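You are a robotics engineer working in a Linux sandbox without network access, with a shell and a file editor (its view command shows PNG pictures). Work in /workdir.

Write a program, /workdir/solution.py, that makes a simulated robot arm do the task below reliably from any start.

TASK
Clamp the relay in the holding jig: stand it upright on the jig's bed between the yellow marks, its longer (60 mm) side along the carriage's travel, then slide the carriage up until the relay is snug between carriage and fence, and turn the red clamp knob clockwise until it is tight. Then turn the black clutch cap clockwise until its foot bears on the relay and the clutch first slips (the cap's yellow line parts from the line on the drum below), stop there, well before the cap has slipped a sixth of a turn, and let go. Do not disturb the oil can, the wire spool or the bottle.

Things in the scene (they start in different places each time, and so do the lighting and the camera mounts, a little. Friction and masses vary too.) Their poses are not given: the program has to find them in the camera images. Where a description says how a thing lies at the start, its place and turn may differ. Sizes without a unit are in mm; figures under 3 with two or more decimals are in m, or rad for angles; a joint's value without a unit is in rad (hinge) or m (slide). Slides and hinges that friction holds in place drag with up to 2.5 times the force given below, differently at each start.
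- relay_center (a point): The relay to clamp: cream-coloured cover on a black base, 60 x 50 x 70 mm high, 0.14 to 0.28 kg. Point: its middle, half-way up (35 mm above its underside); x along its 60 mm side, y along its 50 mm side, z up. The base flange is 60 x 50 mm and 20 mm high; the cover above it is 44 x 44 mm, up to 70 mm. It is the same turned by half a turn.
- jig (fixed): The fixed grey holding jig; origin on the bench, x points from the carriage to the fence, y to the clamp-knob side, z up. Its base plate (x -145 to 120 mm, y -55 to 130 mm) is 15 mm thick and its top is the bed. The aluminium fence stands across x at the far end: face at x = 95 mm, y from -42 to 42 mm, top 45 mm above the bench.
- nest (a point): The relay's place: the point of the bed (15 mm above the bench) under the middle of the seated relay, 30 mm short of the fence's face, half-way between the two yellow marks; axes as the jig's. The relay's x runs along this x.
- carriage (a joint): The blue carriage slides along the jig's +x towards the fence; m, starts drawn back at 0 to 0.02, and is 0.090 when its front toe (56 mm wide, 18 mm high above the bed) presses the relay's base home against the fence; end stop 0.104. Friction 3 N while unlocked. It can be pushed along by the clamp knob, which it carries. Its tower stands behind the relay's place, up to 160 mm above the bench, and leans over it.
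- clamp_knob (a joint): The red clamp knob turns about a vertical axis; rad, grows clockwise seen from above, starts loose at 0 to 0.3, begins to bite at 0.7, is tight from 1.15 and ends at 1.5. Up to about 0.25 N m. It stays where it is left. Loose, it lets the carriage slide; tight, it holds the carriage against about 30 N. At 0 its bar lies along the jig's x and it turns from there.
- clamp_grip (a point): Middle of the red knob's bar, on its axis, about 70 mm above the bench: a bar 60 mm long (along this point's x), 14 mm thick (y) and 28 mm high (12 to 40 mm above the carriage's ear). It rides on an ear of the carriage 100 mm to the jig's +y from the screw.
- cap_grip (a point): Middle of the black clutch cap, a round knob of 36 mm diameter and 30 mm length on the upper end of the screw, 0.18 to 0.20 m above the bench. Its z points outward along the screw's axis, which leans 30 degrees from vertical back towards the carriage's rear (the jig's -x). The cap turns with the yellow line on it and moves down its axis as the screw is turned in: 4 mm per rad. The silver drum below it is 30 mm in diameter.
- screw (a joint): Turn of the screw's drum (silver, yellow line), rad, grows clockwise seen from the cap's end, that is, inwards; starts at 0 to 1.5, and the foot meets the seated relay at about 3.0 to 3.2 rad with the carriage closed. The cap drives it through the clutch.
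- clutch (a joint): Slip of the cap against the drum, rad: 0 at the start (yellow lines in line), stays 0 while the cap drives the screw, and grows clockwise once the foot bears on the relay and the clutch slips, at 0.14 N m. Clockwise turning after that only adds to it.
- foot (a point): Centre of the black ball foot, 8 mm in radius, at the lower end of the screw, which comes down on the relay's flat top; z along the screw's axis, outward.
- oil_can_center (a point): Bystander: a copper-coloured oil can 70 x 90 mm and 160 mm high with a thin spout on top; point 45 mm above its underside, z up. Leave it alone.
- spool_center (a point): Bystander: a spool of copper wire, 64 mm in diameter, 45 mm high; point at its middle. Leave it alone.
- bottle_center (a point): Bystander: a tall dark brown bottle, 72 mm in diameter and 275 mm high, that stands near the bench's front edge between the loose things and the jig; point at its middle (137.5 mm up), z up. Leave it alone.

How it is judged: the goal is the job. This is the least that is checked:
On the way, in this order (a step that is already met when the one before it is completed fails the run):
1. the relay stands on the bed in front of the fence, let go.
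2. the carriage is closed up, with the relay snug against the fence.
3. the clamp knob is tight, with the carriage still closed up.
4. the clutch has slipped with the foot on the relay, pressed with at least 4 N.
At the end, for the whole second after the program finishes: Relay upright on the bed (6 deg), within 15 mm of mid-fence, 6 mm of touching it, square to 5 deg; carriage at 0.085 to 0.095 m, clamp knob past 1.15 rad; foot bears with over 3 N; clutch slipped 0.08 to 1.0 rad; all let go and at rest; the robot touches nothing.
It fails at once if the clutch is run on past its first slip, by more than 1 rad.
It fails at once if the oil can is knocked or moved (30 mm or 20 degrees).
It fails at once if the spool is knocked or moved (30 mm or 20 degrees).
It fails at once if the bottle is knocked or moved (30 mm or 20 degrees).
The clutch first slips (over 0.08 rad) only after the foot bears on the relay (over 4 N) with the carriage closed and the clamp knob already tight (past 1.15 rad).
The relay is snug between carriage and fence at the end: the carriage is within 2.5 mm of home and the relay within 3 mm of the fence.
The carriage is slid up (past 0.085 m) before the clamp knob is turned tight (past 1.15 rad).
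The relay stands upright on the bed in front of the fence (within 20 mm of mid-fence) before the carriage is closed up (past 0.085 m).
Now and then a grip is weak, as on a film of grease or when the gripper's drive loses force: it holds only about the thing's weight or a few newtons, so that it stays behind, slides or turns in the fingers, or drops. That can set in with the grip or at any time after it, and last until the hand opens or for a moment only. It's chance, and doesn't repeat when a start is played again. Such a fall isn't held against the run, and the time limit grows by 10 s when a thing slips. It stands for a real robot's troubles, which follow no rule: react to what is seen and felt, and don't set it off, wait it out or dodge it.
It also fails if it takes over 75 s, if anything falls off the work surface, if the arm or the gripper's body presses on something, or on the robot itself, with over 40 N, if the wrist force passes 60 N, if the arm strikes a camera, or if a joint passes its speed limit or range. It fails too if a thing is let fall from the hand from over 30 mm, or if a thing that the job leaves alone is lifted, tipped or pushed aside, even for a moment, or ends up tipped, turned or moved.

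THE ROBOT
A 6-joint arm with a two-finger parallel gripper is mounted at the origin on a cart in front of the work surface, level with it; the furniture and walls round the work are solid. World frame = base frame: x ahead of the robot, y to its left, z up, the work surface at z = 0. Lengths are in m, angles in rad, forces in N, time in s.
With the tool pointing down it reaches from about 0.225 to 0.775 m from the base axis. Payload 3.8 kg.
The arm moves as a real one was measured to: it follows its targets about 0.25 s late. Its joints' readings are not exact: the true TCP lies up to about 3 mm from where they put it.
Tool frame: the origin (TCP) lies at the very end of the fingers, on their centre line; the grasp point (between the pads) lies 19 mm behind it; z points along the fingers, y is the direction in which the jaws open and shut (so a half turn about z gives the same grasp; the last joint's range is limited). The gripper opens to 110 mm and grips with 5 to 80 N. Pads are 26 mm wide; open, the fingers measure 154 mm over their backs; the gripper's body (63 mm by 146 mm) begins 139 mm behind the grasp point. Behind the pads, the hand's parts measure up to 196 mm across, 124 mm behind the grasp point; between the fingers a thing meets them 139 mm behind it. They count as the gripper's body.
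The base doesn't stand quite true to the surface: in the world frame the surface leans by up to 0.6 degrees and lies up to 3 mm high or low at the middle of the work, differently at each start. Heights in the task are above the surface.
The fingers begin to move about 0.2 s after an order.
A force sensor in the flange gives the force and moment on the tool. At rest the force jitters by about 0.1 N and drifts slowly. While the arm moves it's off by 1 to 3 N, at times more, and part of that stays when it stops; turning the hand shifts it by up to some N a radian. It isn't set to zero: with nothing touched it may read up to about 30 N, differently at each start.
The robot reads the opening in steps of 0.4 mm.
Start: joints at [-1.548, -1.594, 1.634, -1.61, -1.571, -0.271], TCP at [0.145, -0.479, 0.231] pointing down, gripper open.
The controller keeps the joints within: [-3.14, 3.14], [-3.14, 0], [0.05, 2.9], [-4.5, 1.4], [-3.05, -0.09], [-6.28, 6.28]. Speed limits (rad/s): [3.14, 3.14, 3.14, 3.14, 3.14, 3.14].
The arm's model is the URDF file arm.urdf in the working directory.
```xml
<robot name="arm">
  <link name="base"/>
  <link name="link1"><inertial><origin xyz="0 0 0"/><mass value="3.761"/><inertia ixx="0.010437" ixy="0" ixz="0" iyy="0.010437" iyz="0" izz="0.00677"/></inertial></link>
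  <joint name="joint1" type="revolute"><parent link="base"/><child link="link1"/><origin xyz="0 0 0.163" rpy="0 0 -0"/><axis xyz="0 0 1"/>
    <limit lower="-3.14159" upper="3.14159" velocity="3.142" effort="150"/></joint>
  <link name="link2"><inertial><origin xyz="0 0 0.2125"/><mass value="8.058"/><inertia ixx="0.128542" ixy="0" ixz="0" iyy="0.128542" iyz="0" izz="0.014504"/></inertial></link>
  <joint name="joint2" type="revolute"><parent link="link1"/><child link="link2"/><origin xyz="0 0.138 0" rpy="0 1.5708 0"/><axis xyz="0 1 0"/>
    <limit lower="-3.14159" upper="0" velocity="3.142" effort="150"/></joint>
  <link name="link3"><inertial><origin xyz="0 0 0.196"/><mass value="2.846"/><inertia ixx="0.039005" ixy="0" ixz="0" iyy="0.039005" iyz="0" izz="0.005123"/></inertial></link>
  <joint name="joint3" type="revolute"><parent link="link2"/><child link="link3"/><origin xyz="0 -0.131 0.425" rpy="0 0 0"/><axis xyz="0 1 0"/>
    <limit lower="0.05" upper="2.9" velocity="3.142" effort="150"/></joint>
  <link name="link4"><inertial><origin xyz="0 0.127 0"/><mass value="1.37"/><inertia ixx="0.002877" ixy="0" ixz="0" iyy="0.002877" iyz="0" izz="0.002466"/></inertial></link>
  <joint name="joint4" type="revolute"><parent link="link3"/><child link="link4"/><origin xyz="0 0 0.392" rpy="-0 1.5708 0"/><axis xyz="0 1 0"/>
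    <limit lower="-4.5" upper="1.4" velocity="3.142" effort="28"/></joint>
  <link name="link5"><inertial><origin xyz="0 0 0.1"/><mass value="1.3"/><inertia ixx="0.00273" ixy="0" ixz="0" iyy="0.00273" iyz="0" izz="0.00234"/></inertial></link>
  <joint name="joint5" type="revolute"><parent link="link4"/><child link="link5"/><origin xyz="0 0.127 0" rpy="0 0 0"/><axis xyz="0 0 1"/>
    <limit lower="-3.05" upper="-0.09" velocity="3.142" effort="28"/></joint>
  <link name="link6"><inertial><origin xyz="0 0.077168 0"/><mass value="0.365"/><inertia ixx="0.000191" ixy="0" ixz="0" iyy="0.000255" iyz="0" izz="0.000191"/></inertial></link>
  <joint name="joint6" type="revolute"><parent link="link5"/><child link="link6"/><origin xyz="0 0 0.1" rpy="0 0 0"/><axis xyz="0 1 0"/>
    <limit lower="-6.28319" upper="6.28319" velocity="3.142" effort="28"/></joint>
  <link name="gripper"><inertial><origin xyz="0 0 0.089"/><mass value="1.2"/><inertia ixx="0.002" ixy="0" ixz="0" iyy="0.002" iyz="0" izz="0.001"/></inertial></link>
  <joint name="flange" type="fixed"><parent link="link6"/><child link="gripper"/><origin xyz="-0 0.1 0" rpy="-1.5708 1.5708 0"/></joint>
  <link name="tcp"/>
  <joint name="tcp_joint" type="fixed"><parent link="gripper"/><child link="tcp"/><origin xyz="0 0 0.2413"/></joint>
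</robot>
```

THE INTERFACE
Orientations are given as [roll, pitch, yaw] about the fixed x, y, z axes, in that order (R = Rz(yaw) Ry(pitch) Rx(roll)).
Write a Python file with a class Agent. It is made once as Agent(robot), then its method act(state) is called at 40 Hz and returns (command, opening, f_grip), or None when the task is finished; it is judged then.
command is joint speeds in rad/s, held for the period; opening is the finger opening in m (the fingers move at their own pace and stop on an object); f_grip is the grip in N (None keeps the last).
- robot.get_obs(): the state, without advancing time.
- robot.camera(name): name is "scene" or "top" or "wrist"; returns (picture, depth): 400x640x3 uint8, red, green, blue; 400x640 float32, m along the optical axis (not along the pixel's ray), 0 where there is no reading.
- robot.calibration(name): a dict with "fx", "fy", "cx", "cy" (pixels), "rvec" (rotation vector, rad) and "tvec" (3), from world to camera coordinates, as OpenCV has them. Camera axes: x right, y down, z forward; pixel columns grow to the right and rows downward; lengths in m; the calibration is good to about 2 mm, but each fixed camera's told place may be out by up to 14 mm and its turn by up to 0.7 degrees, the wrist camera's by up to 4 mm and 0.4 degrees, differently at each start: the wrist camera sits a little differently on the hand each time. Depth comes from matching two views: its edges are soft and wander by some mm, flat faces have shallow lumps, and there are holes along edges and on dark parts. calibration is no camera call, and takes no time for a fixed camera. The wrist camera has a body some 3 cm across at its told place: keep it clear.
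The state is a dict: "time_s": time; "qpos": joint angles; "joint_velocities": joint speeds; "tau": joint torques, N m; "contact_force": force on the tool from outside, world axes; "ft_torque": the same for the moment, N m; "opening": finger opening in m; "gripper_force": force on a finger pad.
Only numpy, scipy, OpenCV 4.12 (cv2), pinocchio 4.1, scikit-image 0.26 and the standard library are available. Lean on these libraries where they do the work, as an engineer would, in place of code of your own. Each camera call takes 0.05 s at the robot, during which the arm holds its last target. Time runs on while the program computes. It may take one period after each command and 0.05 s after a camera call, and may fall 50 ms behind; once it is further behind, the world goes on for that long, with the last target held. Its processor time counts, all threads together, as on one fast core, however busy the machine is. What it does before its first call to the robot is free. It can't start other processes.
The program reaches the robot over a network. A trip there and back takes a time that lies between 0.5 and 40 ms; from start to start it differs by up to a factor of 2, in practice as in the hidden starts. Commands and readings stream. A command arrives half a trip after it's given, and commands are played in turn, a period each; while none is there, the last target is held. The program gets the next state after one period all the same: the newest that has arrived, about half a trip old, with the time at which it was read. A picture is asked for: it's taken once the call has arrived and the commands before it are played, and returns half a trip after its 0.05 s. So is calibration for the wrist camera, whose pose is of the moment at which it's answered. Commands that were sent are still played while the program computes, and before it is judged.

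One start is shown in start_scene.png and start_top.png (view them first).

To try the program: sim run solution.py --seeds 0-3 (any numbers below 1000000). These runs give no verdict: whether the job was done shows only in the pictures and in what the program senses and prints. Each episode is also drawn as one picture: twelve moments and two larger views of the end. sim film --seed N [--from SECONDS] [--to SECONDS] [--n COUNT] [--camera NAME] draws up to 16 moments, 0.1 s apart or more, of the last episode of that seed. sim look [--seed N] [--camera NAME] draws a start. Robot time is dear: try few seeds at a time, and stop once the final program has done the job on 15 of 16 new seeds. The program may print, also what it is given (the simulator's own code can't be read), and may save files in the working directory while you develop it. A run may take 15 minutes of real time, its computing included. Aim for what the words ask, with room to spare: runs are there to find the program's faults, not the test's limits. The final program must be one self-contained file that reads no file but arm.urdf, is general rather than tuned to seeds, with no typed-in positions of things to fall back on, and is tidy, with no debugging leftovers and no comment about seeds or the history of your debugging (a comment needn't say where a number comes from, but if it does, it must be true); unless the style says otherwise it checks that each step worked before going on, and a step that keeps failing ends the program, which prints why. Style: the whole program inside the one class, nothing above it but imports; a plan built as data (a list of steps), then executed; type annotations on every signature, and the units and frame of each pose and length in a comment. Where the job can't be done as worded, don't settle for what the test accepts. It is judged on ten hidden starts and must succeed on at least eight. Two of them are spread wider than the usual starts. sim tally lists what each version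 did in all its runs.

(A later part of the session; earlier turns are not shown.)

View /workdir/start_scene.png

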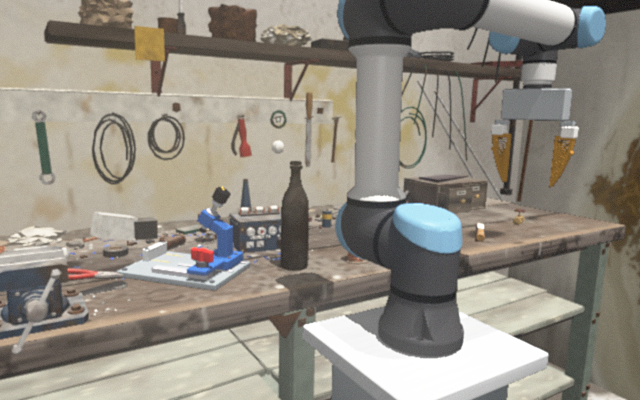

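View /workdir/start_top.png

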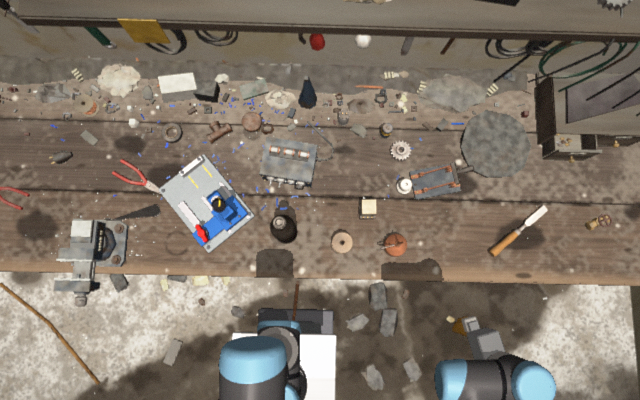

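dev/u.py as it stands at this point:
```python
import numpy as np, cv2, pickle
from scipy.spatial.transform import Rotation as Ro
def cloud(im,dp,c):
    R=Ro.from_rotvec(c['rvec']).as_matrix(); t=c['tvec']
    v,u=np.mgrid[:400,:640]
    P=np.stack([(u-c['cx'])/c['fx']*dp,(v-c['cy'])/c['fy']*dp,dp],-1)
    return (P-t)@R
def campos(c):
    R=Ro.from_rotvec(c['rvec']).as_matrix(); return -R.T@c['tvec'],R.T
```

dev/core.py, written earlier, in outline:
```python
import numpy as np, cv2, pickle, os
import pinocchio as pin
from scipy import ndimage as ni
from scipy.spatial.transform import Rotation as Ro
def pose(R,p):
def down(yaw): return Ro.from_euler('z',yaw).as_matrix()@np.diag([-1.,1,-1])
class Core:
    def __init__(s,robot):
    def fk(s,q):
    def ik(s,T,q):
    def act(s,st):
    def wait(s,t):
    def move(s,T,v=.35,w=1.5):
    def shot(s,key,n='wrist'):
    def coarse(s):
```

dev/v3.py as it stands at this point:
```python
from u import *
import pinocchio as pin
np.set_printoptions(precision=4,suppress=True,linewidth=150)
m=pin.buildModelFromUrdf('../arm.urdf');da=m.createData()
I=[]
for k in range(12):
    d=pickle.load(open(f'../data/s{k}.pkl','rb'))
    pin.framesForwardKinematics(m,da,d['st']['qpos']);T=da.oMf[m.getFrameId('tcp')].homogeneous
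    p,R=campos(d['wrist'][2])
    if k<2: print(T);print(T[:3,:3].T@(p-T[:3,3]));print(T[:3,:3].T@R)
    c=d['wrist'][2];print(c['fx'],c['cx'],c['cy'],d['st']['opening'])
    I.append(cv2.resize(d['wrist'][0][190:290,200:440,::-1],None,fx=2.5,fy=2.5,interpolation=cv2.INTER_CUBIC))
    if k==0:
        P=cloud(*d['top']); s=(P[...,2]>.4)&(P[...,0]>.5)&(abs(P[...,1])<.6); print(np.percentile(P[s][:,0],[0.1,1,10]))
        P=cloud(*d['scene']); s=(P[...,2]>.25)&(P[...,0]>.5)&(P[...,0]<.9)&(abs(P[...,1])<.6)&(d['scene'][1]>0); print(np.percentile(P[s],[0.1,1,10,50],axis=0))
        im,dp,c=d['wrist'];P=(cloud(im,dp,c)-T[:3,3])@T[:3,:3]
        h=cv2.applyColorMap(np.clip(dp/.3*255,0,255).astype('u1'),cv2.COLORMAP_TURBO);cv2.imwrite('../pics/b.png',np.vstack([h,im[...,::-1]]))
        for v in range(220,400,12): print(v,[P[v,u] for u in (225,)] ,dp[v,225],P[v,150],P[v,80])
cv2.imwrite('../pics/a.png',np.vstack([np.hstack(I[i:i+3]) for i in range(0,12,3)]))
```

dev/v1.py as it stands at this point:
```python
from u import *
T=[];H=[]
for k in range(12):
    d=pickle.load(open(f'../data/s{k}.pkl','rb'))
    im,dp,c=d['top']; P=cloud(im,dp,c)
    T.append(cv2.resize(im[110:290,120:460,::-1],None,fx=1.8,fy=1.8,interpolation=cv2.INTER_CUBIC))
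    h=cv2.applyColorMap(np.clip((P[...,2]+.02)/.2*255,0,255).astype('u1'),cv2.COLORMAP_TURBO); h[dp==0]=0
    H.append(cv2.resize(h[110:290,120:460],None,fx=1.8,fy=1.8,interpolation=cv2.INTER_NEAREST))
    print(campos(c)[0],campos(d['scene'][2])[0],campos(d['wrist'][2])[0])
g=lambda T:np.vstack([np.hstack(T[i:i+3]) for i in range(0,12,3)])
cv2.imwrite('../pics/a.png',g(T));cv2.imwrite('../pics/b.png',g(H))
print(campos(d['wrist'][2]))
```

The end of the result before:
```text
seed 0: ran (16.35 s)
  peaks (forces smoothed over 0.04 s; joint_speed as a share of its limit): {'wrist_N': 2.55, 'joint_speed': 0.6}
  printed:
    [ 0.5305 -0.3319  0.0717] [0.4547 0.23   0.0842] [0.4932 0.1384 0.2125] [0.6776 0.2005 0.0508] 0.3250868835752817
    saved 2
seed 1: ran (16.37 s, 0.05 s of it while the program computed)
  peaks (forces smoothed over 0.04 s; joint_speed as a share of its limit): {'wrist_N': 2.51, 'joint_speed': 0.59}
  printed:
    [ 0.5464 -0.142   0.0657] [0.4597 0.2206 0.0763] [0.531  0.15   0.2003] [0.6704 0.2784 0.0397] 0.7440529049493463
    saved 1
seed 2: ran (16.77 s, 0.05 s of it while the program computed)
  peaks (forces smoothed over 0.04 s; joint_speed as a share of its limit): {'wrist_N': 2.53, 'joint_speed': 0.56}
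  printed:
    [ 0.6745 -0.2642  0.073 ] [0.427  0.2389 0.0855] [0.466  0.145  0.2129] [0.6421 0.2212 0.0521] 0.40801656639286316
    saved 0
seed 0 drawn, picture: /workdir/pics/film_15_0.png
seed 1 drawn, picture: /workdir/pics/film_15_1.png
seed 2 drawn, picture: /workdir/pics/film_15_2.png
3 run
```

```bash
cd /workdir/dev; cat > v4.py <<'E'
from u import *
import sys
log,sh=pickle.load(open(f'../data/{sys.argv[1]}.pkl','rb'))
K=[k for k in sh if k not in('top',)]
I=[sh[k][0][...,::-1] for k in K]
while len(I)%3:I.append(I[0]*0)
cv2.imwrite('../pics/a.png',np.vstack([np.hstack(I[i:i+3]) for i in range(0,len(I),3)]));print(K)
E
python v4.py e2
```

View /workdir/pics/a.png

View /workdir/pics/film_15_0.png

```text
['w0', 'relay', 'jig', 'jig2', 'nest', 'cap0', 'cap1.5', 'cap3.0']
```

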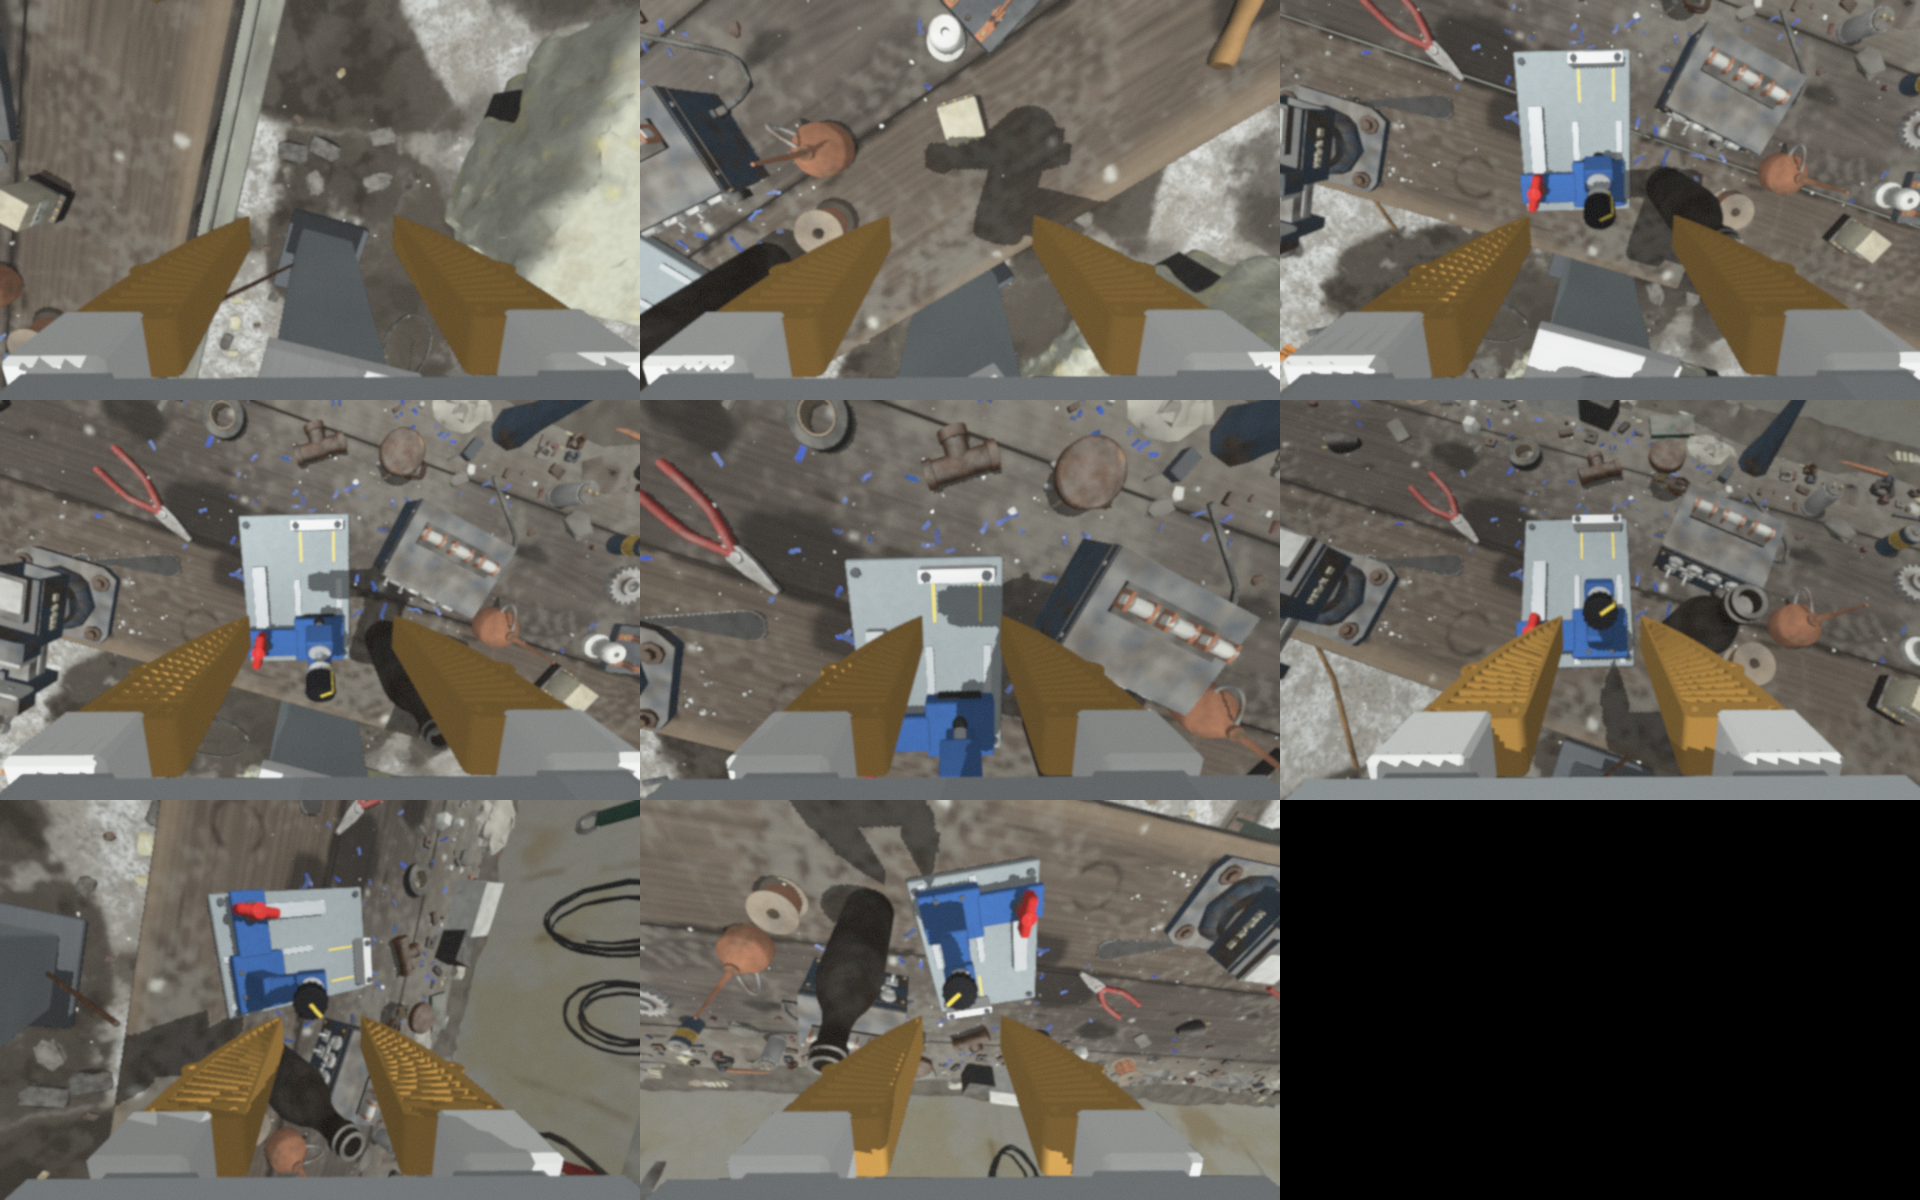

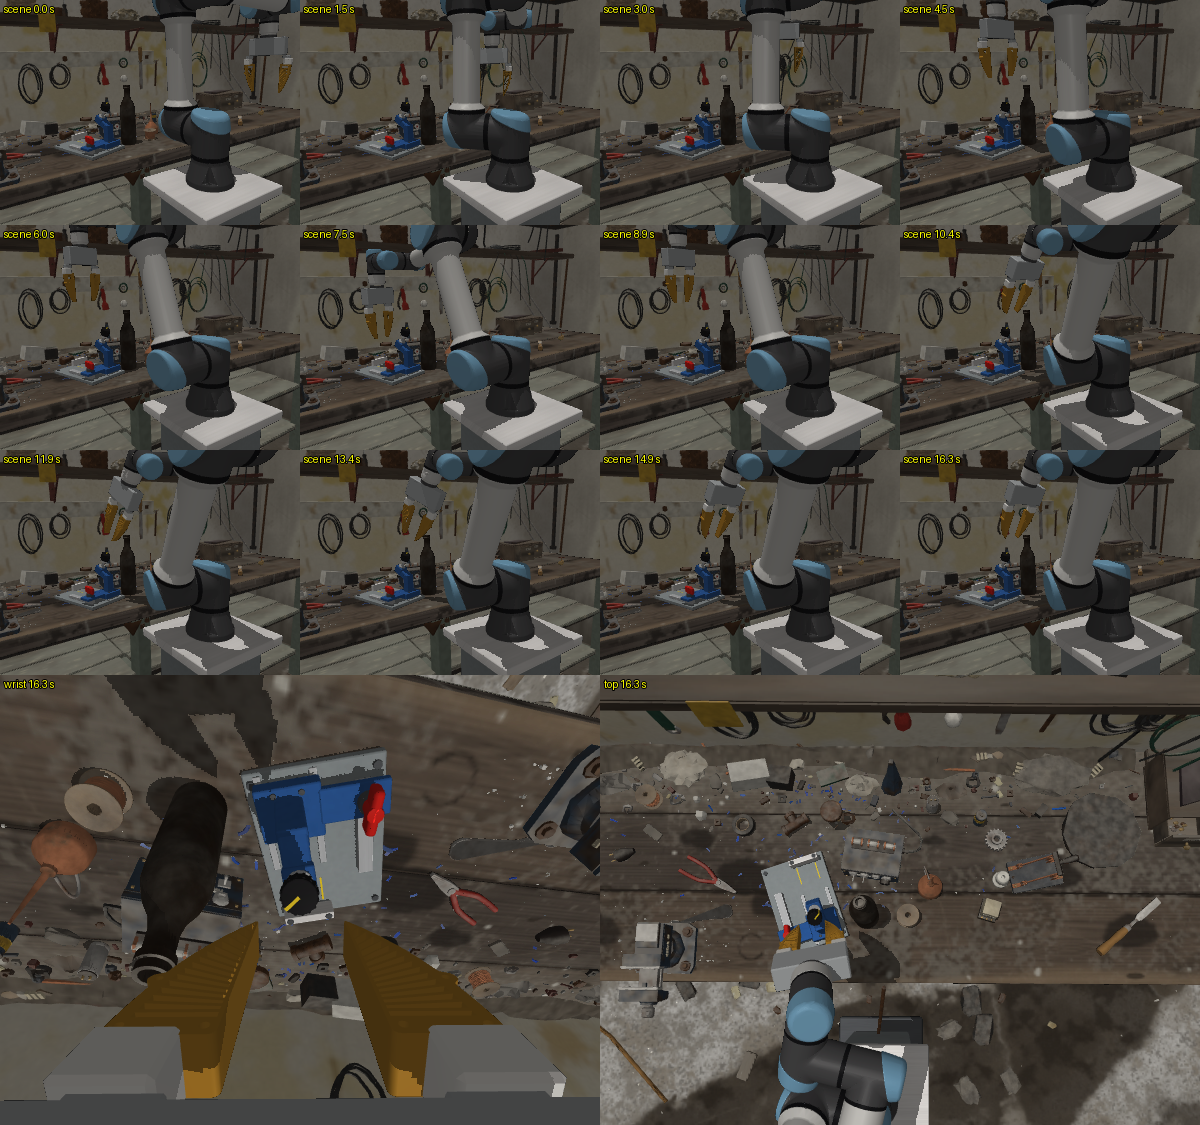

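```bash
cd /workdir/dev; cat > v5.py <<'E'
from u import *
def crop(sh,k,u,v,r,lo,hi):
    im,dp,c,st=sh[k];P=cloud(im,dp,c)
    h=cv2.applyColorMap(np.clip((P[...,2]-lo)/(hi-lo)*255,0,255).astype('u1'),cv2.COLORMAP_TURBO); h[dp==0]=0
    f=lambda a,i:cv2.resize(a[max(0,v-r):v+r,u-r:u+r],(380,380),interpolation=i)
    return np.vstack([f(im[...,::-1],cv2.INTER_CUBIC),f(h,cv2.INTER_NEAREST)])
R=[]
for n in ('e2','e1'):
    log,sh=pickle.load(open(f'../data/{n}.pkl','rb'))
    R.append(np.hstack([crop(sh,'relay',320,118,45,-.01,.08),crop(sh,'jig',295,135,100,-.01,.1),crop(sh,'jig',315,190,40,.1,.23),crop(sh,'cap0',320,205,35,.14,.23),crop(sh,'cap1.5',315,200,35,.14,.23)]))
cv2.imwrite('../pics/a.png',np.vstack(R))
import pinocchio as pin
np.set_printoptions(precision=3,suppress=True,linewidth=170)
for t,st,q in log[::10]: print(round(st['time_s'],2),(st['qpos']-q)*1000,st['contact_force'],st['ft_torque'],st['opening'])
E
python v5.py
```

View /workdir/pics/a.png

```text
0.0 [-0.018  0.016 -0.017  0.002 -0.     0.009] [  2.678 -16.733  -7.634] [-0.2   -0.004 -0.041] 0.110366
0.44 [-18.891  15.908 -17.464   1.556  -0.024   8.603] [  2.197 -17.207  -7.735] [-0.263  0.023 -0.052] 0.110366
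0.69 [-92.676  63.347 -67.747   4.497  -0.096  30.312] [  1.726 -17.356  -8.586] [-0.36   0.121 -0.032] 0.109969
0.94 [-206.138   81.623  -87.614    6.089   -0.133   24.339] [  1.439 -16.419  -7.75 ] [-0.346  0.094 -0.003] 0.109969
1.19 [-299.616   24.349  -42.551   18.121   -0.073  -13.792] [  2.2   -16.332  -8.768] [-0.25  -0.019  0.051] 0.109969
1.44 [-285.688  -51.994   22.687   29.13     0.036  -26.174] [  7.316 -13.476  -9.244] [-0.146 -0.133  0.097] 0.109969
1.69 [-175.192  -64.544   43.81    20.606    0.132  -10.877] [  4.092 -13.806  -8.008] [-0.027 -0.218  0.12 ] 0.109969
1.94 [-57.934 -26.311  19.537   6.863   0.168  -1.967] [  6.609 -11.219  -8.127] [ 0.025 -0.239  0.151] 0.109969
2.19 [-9.684 -4.618  3.481  1.178  0.072 -0.275] [  4.66  -12.274  -7.99 ] [-0.071 -0.173  0.153] 0.109969
2.44 [-1.332 -0.634  0.493  0.17   0.012 -0.047] [  3.733 -12.645  -7.634] [-0.118 -0.122  0.158] 0.109969
2.77 [  -0.096    5.474  144.217 -148.979   -0.      -0.011] [  3.674 -13.013  -8.882] [-0.129 -0.147  0.16 ] 0.109969
3.02 [  -0.049  -11.186  173.928 -162.005   -0.       0.023] [  4.869 -14.19   -7.663] [-0.138 -0.16   0.141] 0.109969
3.27 [-44.695  -3.473  33.474 -31.184  -0.048  30.336] [  4.779 -13.178  -7.696] [-0.213 -0.099  0.14 ] 0.109969
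3.52 [-169.342  -23.32    26.871   -3.726   -0.192  111.239] [  1.483 -14.119  -8.015] [-0.348 -0.091  0.144] 0.109969
3.77 [-229.965  -75.966   77.864   -2.012   -0.109  162.182] [  4.373 -11.766  -7.625] [-0.189 -0.13   0.187] 0.109969
4.03 [-155.716  -80.294   87.227   -7.023    0.095  127.434] [ 1.041 -9.506 -8.488] [ 0.1   -0.197  0.188] 0.109969
4.28 [-44.39  -26.378  29.565  -3.098   0.191  39.391] [ 3.728 -8.757 -7.815] [ 0.227 -0.181  0.188] 0.109969
4.53 [-6.854 -4.19   4.797 -0.554  0.059  6.355] [ 3.213 -9.447 -7.552] [ 0.07  -0.14   0.167] 0.109969
4.86 [-2.746 -4.631  5.372 -0.723 -0.001 -1.825] [ 2.085 -9.822 -7.417] [ 0.013 -0.125  0.169] 0.109969
5.11 [ -84.744 -202.648  260.787  -58.409   -0.217  -84.232] [ -0.024 -11.63   -7.592] [-0.274  0.254  0.15 ] 0.109969
5.36 [-25.236 -63.715  84.94  -21.171   0.131 -25.407] [  3.115 -10.014  -7.614] [ 0.193 -0.352  0.171] 0.109969
5.61 [-3.78  -9.667 13.24  -3.375  0.047 -3.963] [ 1.808 -9.407 -7.731] [ 0.049 -0.146  0.163] 0.109969
5.95 [-27.651 -92.794 136.639 -43.659  -0.025 -27.642] [  0.679 -10.314  -8.086] [-0.088 -0.021  0.152] 0.109969
6.2 [-18.166 -62.572  84.475 -22.269   0.035 -18.097] [ 1.974 -8.306 -6.973] [ 0.115 -0.252  0.144] 0.064314
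6.45 [  -2.973   28.867 -180.968  151.387    0.035   -3.073] [ 2.714 -9.695 -6.533] [ 0.029 -0.135  0.164] 0.059947
6.7 [  -0.393   17.036 -244.645  226.631    0.011   -0.433] [  0.254 -12.297  -5.59 ] [ 0.01  -0.13   0.154] 0.059947
6.95 [  -0.045   -2.302 -105.303  108.426   -0.001   -0.061] [ 0.343 -9.078 -7.98 ] [ 0.014 -0.126  0.152] 0.059947
7.2 [ -0.009  -0.465 -18.628  20.047  -0.001  -0.013] [ 1.549 -9.607 -8.156] [ 0.007 -0.117  0.171] 0.059947
7.45 [ 0.003 -0.057 -2.632  2.875 -0.001 -0.001] [ 2.317 -9.711 -7.071] [ 0.02  -0.104  0.163] 0.059947
7.78 [  0.003   4.528  37.349 -41.595  -0.001  -0.001] [  1.972 -10.115  -7.465] [ 0.002 -0.123  0.178] 0.059947
8.03 [   0.003   -2.465  191.582 -187.72    -0.001   -0.001] [ 1.19  -8.703 -9.567] [ 0.018 -0.114  0.146] 0.059947
8.28 [   0.015  -40.495  257.817 -216.993   -0.001   -0.001] [ 0.988 -8.684 -7.178] [ 0.021 -0.15   0.164] 0.059947
8.53 [  0.838 -14.663  81.628 -67.133  -0.794   0.846] [ 1.464 -9.485 -6.796] [ 0.    -0.128  0.16 ] 0.059947
8.78 [  47.023  165.049 -267.03   163.752  -43.56    45.335] [ 3.321 -8.58  -7.925] [ 0.124 -0.241  0.158] 0.059947
9.03 [ 163.858  346.894 -521.984  312.896 -147.111  145.434] [ 3.672 -9.002 -7.676] [ 0.045 -0.165  0.141] 0.059947
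9.28 [ 246.645  313.259 -410.87   176.24  -206.892  213.698] [ 2.964 -9.823 -5.502] [-0.543  0.362  0.15 ] 0.059947
9.53 [ 128.464  126.954 -151.002   32.562 -102.362  115.189] [ -0.998 -11.461  -6.933] [-1.053  0.916  0.135] 0.059947
9.78 [ 23.461  22.132 -26.095   4.455 -18.956  21.64 ] [  0.49  -11.713  -5.744] [-1.041  0.941  0.148] 0.059947
10.03 [ 3.301  3.088 -3.679  0.603 -2.72   3.112] [  1.03  -10.932  -6.155] [-0.996  0.893  0.145] 0.059947
10.37 [ 0.229  0.208 -0.247  0.039 -0.188 22.09 ] [  1.007 -10.943  -6.112] [-0.989  0.868  0.143] 0.059947
10.62 [  0.025   0.028  -0.031   0.004  -0.02  137.263] [  1.711 -10.527  -6.329] [-0.982  0.897  0.131] 0.059947
10.87 [  0.001   0.004  -0.007   0.004  -0.009 292.609] [ -0.588 -10.235  -6.047] [-0.974  0.91   0.11 ] 0.059947
11.12 [  0.001   0.004  -0.007   0.004   0.001 396.438] [ -0.284 -10.474  -6.056] [-0.939  0.926  0.088] 0.059947
11.37 [  0.001  -0.008   0.005   0.003   0.    395.521] [-1.201 -9.822 -6.11 ] [-0.911  0.969  0.016] 0.059947
11.62 [  0.002  -0.008   0.005   0.002  -0.001 289.336] [ -4.308 -11.124  -8.084] [-0.892  1.014 -0.073] 0.059947
11.87 [  0.002  -0.008   0.005   0.001  -0.001 132.155] [ -4.105 -11.393  -7.696] [-0.89   1.04  -0.122] 0.059947
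12.12 [ 0.002 -0.008  0.005  0.001 -0.001 28.182] [ -3.624 -11.608  -8.521] [-0.87   1.05  -0.144] 0.059947
12.37 [ 0.002 -0.008  0.005  0.001 -0.001  4.17 ] [ -4.005 -11.836  -8.506] [-0.858  1.058 -0.147] 0.059947
12.7 [ 0.002 -0.008 -0.007  0.001 -0.001  4.294] [ -3.971 -11.768  -7.877] [-0.87   1.055 -0.16 ] 0.059947
12.95 [ 0.002 -0.008  0.005  0.001 -0.001 78.09 ] [ -3.98  -11.551  -7.458] [-0.847  1.061 -0.146] 0.059947
13.2 [  0.002  -0.008   0.006   0.     -0.001 225.145] [ -4.32  -12.265  -7.923] [-0.849  1.079 -0.166] 0.059947
13.45 [  0.002  -0.008   0.006  -0.002  -0.001 357.41 ] [ -4.588 -13.974  -8.637] [-0.84   1.098 -0.202] 0.059947
13.7 [  0.002  -0.009  -0.005  -0.003  -0.001 405.199] [ -4.481 -14.485 -10.78 ] [-0.842  1.116 -0.228] 0.059947
13.95 [  0.002  -0.009   0.007   0.007  -0.    345.289] [ -4.469 -14.989  -9.859] [-0.851  1.115 -0.266] 0.059947
14.2 [  0.002  -0.009  -0.005   0.007  -0.    205.304] [ -2.538 -16.39   -8.858] [-0.865  1.131 -0.258] 0.059947
14.45 [ 0.002 -0.009 -0.005  0.007 -0.    64.268] [ -3.652 -16.295 -10.087] [-0.877  1.13  -0.263] 0.059947
14.7 [ 0.002 -0.009 -0.005  0.007 -0.    10.688] [ -1.882 -16.831  -9.811] [-0.888  1.121 -0.254] 0.059947
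14.95 [ 0.002 -0.009 -0.005  0.007 -0.     1.484] [ -2.425 -16.998  -9.836] [-0.895  1.119 -0.27 ] 0.059947
```

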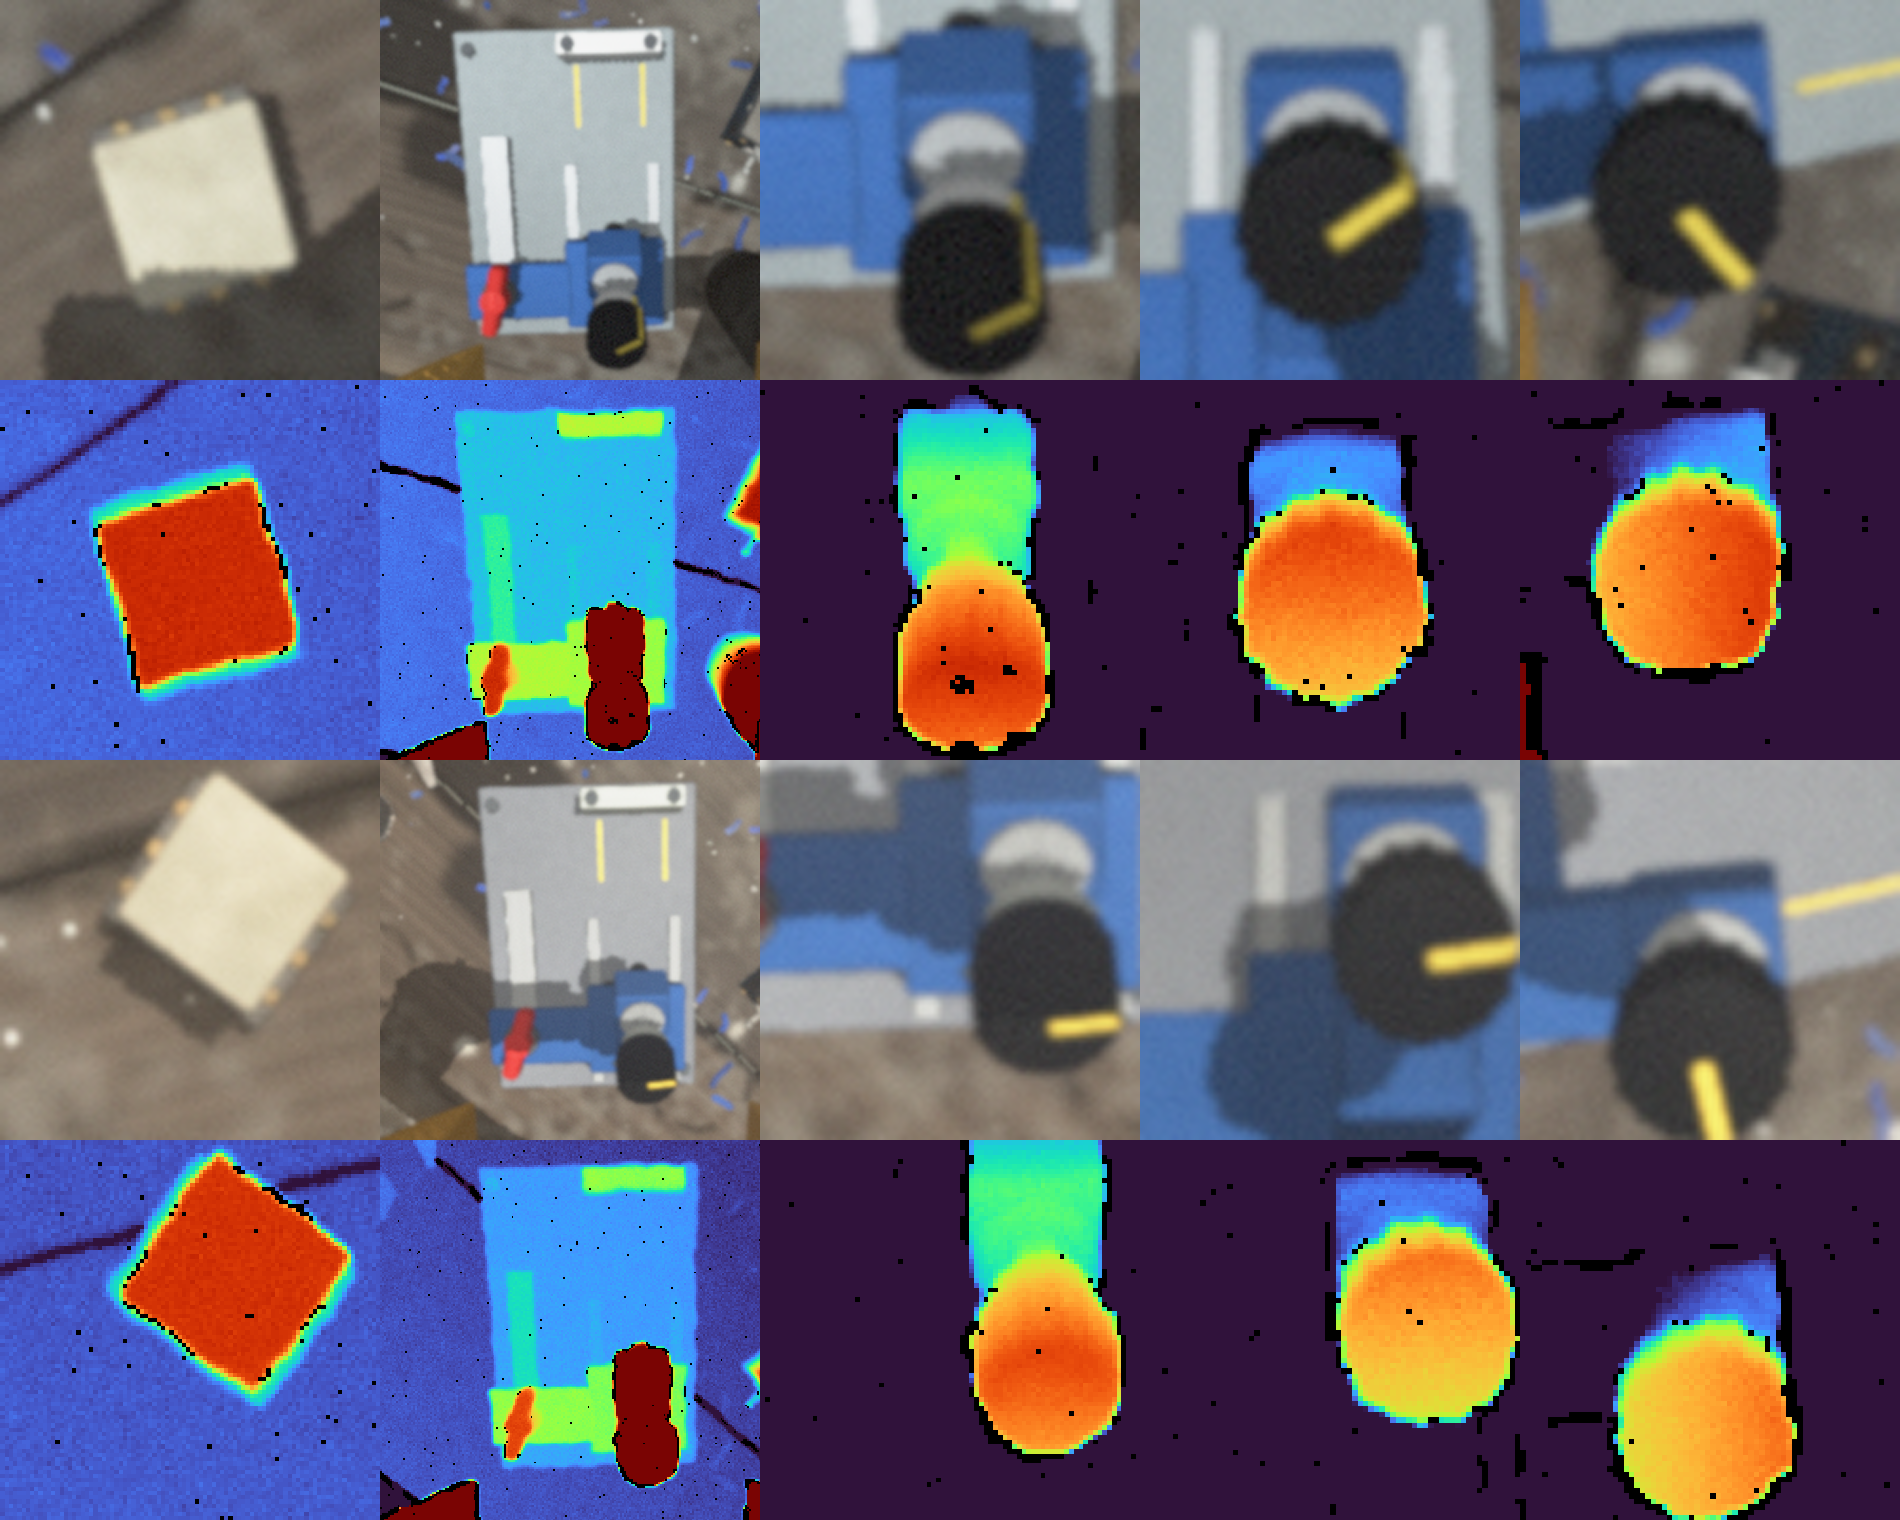

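```bash
cd /workdir/dev; cat > v6.py <<'E'
from u import *
from core import *
m=pin.buildModelFromUrdf('../arm.urdf');da=m.createData()
def fk(q):
    pin.framesForwardKinematics(m,da,q);return da.oMf[m.getFrameId('tcp')].homogeneous.copy()
O=[];I=[]
for k in range(12):
    d=pickle.load(open(f'../data/s{k}.pkl','rb'));im,dp,c=d['wrist'];T=fk(d['st']['qpos'])
    P=(cloud(im,dp,c)-T[:3,3])@T[:3,:3]
    H,S,V=cv2.split(cv2.cvtColor(im,cv2.COLOR_RGB2HSV))
    o=[]
    for sg in(1,-1):
        f=(dp>0)&(P[...,2]>-.07)&(P[...,2]<-.02)&(sg*P[...,1]>.04)&(sg*P[...,1]<.1)
        inner=f&(abs(P[...,0])<.005)&(sg*P[...,1]<.06)
        o+= [np.median(P[inner][:,1])]
        side=f&(sg*P[...,1]>.061)&(sg*P[...,1]<.066)&(P[...,2]<-.045)
        o+= [np.median(P[side][:,0])]
    body=(dp>0)&(abs(P[...,1])>.066)&(abs(P[...,1])<.08)&(abs(P[...,2]+.124)<.008)&(P[...,0]>0)&(P[...,0]<.012)
    o+=[np.median(P[body][:,2])]
    # tip corners by colour
    big=cv2.resize(im[200:280,220:420],None,fx=4,fy=4,interpolation=cv2.INTER_CUBIC).astype(float)
    ch=(big[...,0]-big[...,2])/(big.sum(-1)+1)
    mk=(ch>.19).astype('u1'); I.append(mk*255)
    for sg,sl in((1,slice(0,400)),(-1,slice(400,800))):
        L,n=ni.label(mk[:,sl]);v,u=np.nonzero(L==1+np.argmax(np.bincount(L.ravel())[1:]));u=u+sl.start
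        j=np.argmax(sg*u-v); px=np.array([u[j],v[j]])/4-.375+[220,200]
        p,R=campos(c); r=T[:3,:3].T@R@[(px[0]-c['cx'])/c['fx'],(px[1]-c['cy'])/c['fy'],1]; p=T[:3,:3].T@(p-T[:3,3])
        o+=list((p-r*p[2]/r[2])[:2])
    O.append(o)
O=np.array(O)*1000;np.set_printoptions(precision=1);print(O);print(O.mean(0))
print(np.c_[(O[:,0]+O[:,2])/2,(O[:,6]+O[:,8])/2,(O[:,1]+O[:,3])/2,(O[:,5]+O[:,7])/2,O[:,0]-O[:,2],O[:,6]-O[:,8],O[:,4]])
cv2.imwrite('../pics/a.png',cv2.resize(np.vstack([np.hstack(I[i:i+3]) for i in range(0,12,3)]),None,fx=.6,fy=.6))
log,sh=pickle.load(open('../data/e1.pkl','rb'))
np.set_printoptions(precision=3)
for t,st,q in log[::15]:
    R=fk(st['qpos'])[:3,:3];print(round(st['time_s'],2),R.T@st['contact_force'],R.T@st['ft_torque'],st['qpos'][5])
E
python v6.py
cat > v7.py <<'E'
from u import *
from core import *
np.set_printoptions(precision=1)
I=[]
for n in ('e0','e1','e2'):
  log,sh=pickle.load(open(f'../data/{n}.pkl','rb'))
  for key in('jig','jig2'):
    im,dp,c,st=sh[key];P=cloud(im,dp,c);H,S,V=cv2.split(cv2.cvtColor(im,cv2.COLOR_RGB2HSV))
    y=(H>20)&(H<36)&(S>55)&(dp>0)&(abs(P[...,2]-.015)<.01); y[:,:270]=0;y[:,360:]=0;y[:55]=0;y[200:]=0
    L,k=ni.label(y);o=np.argsort(-np.bincount(L.ravel())[1:])[:2]+1
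    a,b=[P[L==i].mean(0) for i in o]; 
    if a[1]<b[1]:a,b=b,a
    ey=a-b;ey[2]=0;w=np.linalg.norm(ey);ey/=w;R=np.c_[np.cross(ey,[0,0,1]),ey,[0,0,1]]
    Q=((P-(a+b)/2)@R+[0,0,.015])*1000
    print(n,key,'sep',round(w*1000,1),'len',np.ptp(Q[L==o[0]],axis=0),'bedz',(a+b)[2]*500,'yaw',np.degrees(np.arctan2(R[1,0],R[0,0])))
    f=(abs(Q[...,2]-45)<3)&(abs(Q[...,0]-35)<25)&(abs(Q[...,1])<55);print(' fence',np.percentile(Q[f],[1,50,99],axis=0).T.ravel())
    f=((H<6)|(H>172))&(S>120)&(Q[...,2]>78)&(abs(Q[...,1]-100)<30)&(dp>0);print(' knob',np.percentile(Q[f],[1,50,99],axis=0).T.ravel())
    if key=='jig':
        f=(dp>0)&(abs(Q[...,1])<12)&(abs(Q[...,0]+80)<140)&(Q[...,2]<240)
        im2=np.zeros((750,900,3),'u1')
        for q,cc in zip(Q[f],im[f]): cv2.circle(im2,(int((q[0]+220)*3),int(735-q[2]*3)),2,[int(x)+30 for x in cc[::-1]],-1)
        for x in range(-200,80,20): cv2.line(im2,((x+220)*3,0),((x+220)*3,750),(60,60,60));cv2.putText(im2,str(x),((x+220)*3,15),0,.4,(255,255,255))
        for z in range(0,240,20): cv2.line(im2,(0,735-z*3),(900,735-z*3),(60,60,60));cv2.putText(im2,str(z),(0,735-z*3),0,.4,(255,255,255))
        I.append(im2)
cv2.imwrite('../pics/b.png',np.hstack(I[1:]))
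E
python v7.py
```

View /workdir/pics/b.png

```text
[[  52.2   -8.7  -57.9   -8.7 -124.3   -7.6   54.8   -8.9  -58.2]
 [  52.5   -8.5  -57.2   -8.  -125.1   -7.6   54.6   -8.4  -58.2]
 [  53.5  -11.   -56.8  -11.1 -124.9  -10.    56.4  -10.8  -58.3]
 [  56.1   -9.4  -54.1   -9.4 -125.9   -8.6   58.2   -9.7  -54.9]
 [  53.1  -12.1  -56.8  -12.8 -120.8  -11.2   54.8  -12.9  -57. ]
 [  52.2  -14.6  -57.5  -14.2 -121.9  -13.8   54.4  -14.5  -58.1]
 [  52.1  -10.8  -57.8  -10.9 -126.3   -9.    55.5  -10.   -59.1]
 [  54.3  -11.   -55.8  -11.5 -126.6   -9.2   57.2  -10.6  -56.8]
 [  54.4  -10.3  -55.4  -10.2 -126.6   -9.6   57.    -9.8  -56.4]
 [  55.9   -9.3  -53.9   -9.5 -124.5   -8.8   57.2  -10.3  -54.1]
 [  51.4  -11.4  -58.2  -11.4 -125.    -8.6   57.6  -11.   -60. ]
 [  52.1   -8.1  -58.4   -8.  -123.6   -8.    53.1   -8.4  -58.8]]
[  53.3  -10.4  -56.7  -10.5 -124.6   -9.4   55.9  -10.4  -57.5]
[[  -2.9   -1.7   -8.7   -8.3  110.1  113.  -124.3]
 [  -2.4   -1.8   -8.3   -8.   109.7  112.8 -125.1]
 [  -1.7   -0.9  -11.   -10.4  110.3  114.7 -124.9]
 [   1.     1.6   -9.4   -9.2  110.2  113.1 -125.9]
 [  -1.8   -1.1  -12.4  -12.1  109.9  111.8 -120.8]
 [  -2.6   -1.8  -14.4  -14.2  109.7  112.5 -121.9]
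 [  -2.9   -1.8  -10.9   -9.5  109.9  114.6 -126.3]
 [  -0.8    0.2  -11.2   -9.9  110.1  114.  -126.6]
 [  -0.5    0.3  -10.3   -9.7  109.8  113.4 -126.6]
 [   1.     1.6   -9.4   -9.6  109.8  111.3 -124.5]
 [  -3.4   -1.2  -11.4   -9.8  109.6  117.6 -125. ]
 [  -3.2   -2.9   -8.    -8.2  110.5  111.9 -123.6]]
0.0 [-16.792  -2.283   7.634] [ 0.054 -0.192  0.041] -0.271296
0.57 [-16.855  -2.517   6.731] [ 0.155 -0.272  0.037] -0.274272
0.94 [-15.451  -5.741   7.749] [ 0.234 -0.272  0.003] -0.307884
1.32 [-13.925  -8.459   5.663] [ 0.092 -0.195 -0.062] -0.32256
1.69 [ -9.659 -10.679   8.009] [-0.069 -0.208 -0.12 ] -0.291132
2.07 [ -7.386 -10.882   7.886] [-0.036 -0.228 -0.155] -0.280968
2.44 [ -6.809 -11.29    7.634] [ 0.084 -0.148 -0.158] -0.280272
2.9 [ -6.518 -11.048  10.735] [ 0.085 -0.126 -0.139] -0.28022400000000003
3.27 [ -7.894 -11.575   7.71 ] [ 0.182 -0.149 -0.14 ] -0.281628
3.65 [ -4.605 -13.298   9.847] [ 0.292 -0.103 -0.172] -0.35854800000000003
4.03 [ 2.994 -9.082  8.488] [-0.009 -0.221 -0.188] -0.558708
4.4 [ 4.396 -8.369  6.511] [-0.001 -0.214 -0.18 ] -0.686184
4.86 [ 5.11  -8.643  7.416] [ 0.075 -0.101 -0.169] -0.702096
5.23 [ 3.44  -7.744  8.061] [ 0.089 -0.162 -0.178] -0.655248
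5.61 [ 5.042 -8.146  7.73 ] [ 0.063 -0.141 -0.163] -0.603852
6.08 [ 7.194 -9.369  6.482] [ 0.061  0.17  -0.168] -0.592164
6.45 [ 4.574 -8.968  6.534] [ 0.07  -0.119 -0.164] -0.5615640000000001
6.83 [ 5.103 -7.981  8.916] [ 0.083 -0.112 -0.162] -0.55866
7.2 [ 5.361 -8.121  8.156] [ 0.075 -0.091 -0.171] -0.558504
7.66 [ 5.511 -8.123  6.73 ] [ 0.082 -0.088 -0.149] -0.558492
8.03 [ 5.008 -7.216  9.567] [ 0.064 -0.096 -0.146] -0.558492
8.41 [ 4.201 -9.677  6.351] [ 0.111 -0.14  -0.169] -0.558492
8.78 [ 3.421 -8.56   7.903] [ 0.071 -0.261 -0.158] -0.5621160000000001
9.16 [ 4.79  -8.244  5.013] [ 0.093  0.17  -0.163] -0.66678
9.53 [10.591 -7.823  2.655] [ 0.089  1.389 -0.174] -0.92598
9.91 [ 9.229 -8.483  1.954] [ 0.053  1.342 -0.189] -1.032948
10.37 [ 8.836 -8.73   1.959] [ 0.049  1.309 -0.194] -1.04148
10.74 [ 9.203 -7.823  2.1  ] [-0.057  1.327 -0.188] -1.120164
11.12 [11.631 -2.938  1.593] [-0.538  1.202 -0.108] -1.470696
11.49 [12.053  6.024  2.413] [-1.079  0.781  0.034] -1.998732
11.87 [ 8.185 11.713  1.297] [-1.335  0.299  0.131] -2.404944
12.24 [ 7.115 12.8    1.478] [-1.37   0.097  0.171] -2.530212
12.7 [ 6.903 12.914  1.376] [-1.361  0.112  0.175] -2.540988
13.07 [ 5.961 13.092  1.771] [-1.392  0.047  0.194] -2.5764
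13.45 [ 3.494 16.661  1.06 ] [-1.34  -0.319  0.238] -2.840388
13.82 [-4.206 18.093  3.482] [-1.052 -0.932  0.296] -3.3382680000000002
14.2 [-10.773  15.364   1.187] [-0.536 -1.313  0.288] -3.807144
14.57 [-14.313  12.845   2.084] [-0.273 -1.397  0.276] -4.014036
14.95 [-14.716  13.096   1.87 ] [-0.252 -1.409  0.283] -4.039788
e0 jig sep 55.9 len [50.   4.7  5.2] bedz 15.379577660124513 yaw 21.805867326002172
 fence [ 29.3  36.3  43.9 -39.1  -0.9  38.4  42.2  44.8  47.5]
 knob [-180.1 -154.  -128.4   88.7   98.3  109.2   78.3   82.3   84.4]
e0 jig2 sep 55.9 len [47.9  4.7  4.8] bedz 14.614939130974193 yaw 20.9242580340672
 fence [ 28.7  36.8  44.4 -37.9   0.5  38.8  42.2  45.2  47.6]
 knob [-181.3 -152.6 -129.8   85.6   96.3  106.6   78.2   82.5   88. ]
e1 jig sep 56.2 len [48.5  5.7  5.9] bedz 12.09857998095551 yaw 44.21453250991219
 fence [ 29.4  36.5  43.6 -39.1   0.5  37.4  42.2  44.6  47.3]
 knob [-181.2 -153.5 -128.3   87.1   98.3  110.5   78.4   84.5   86.8]
e1 jig2 sep 55.9 len [51.2  5.5  4.5] bedz 11.761092656166161 yaw 43.548075898391126
 fence [ 30.9  37.1  43.4 -38.4   1.7  38.5  42.4  44.9  47.5]
 knob [-179.7 -152.5 -128.1   86.9   96.2  107.5   78.2   84.8   87. ]
e2 jig sep 56.5 len [47.8  3.6  5. ] bedz 17.70578588868032 yaw 19.492001185307725
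 fence [ 28.5  35.5  43.1 -39.3  -0.1  38.9  42.2  45.1  47.8]
 knob [-189.7 -161.6 -137.4   86.2   95.6  105.2   78.5   84.    86.6]
e2 jig2 sep 56.2 len [49.3  4.1  4.4] bedz 17.283500514975383 yaw 20.038711566302954
 fence [ 30.6  37.   43.3 -40.1  -0.5  37.9  42.2  45.2  47.8]
 knob [-191.  -159.6 -134.7   88.    97.1  107.5   78.5   84.    86.2]
```

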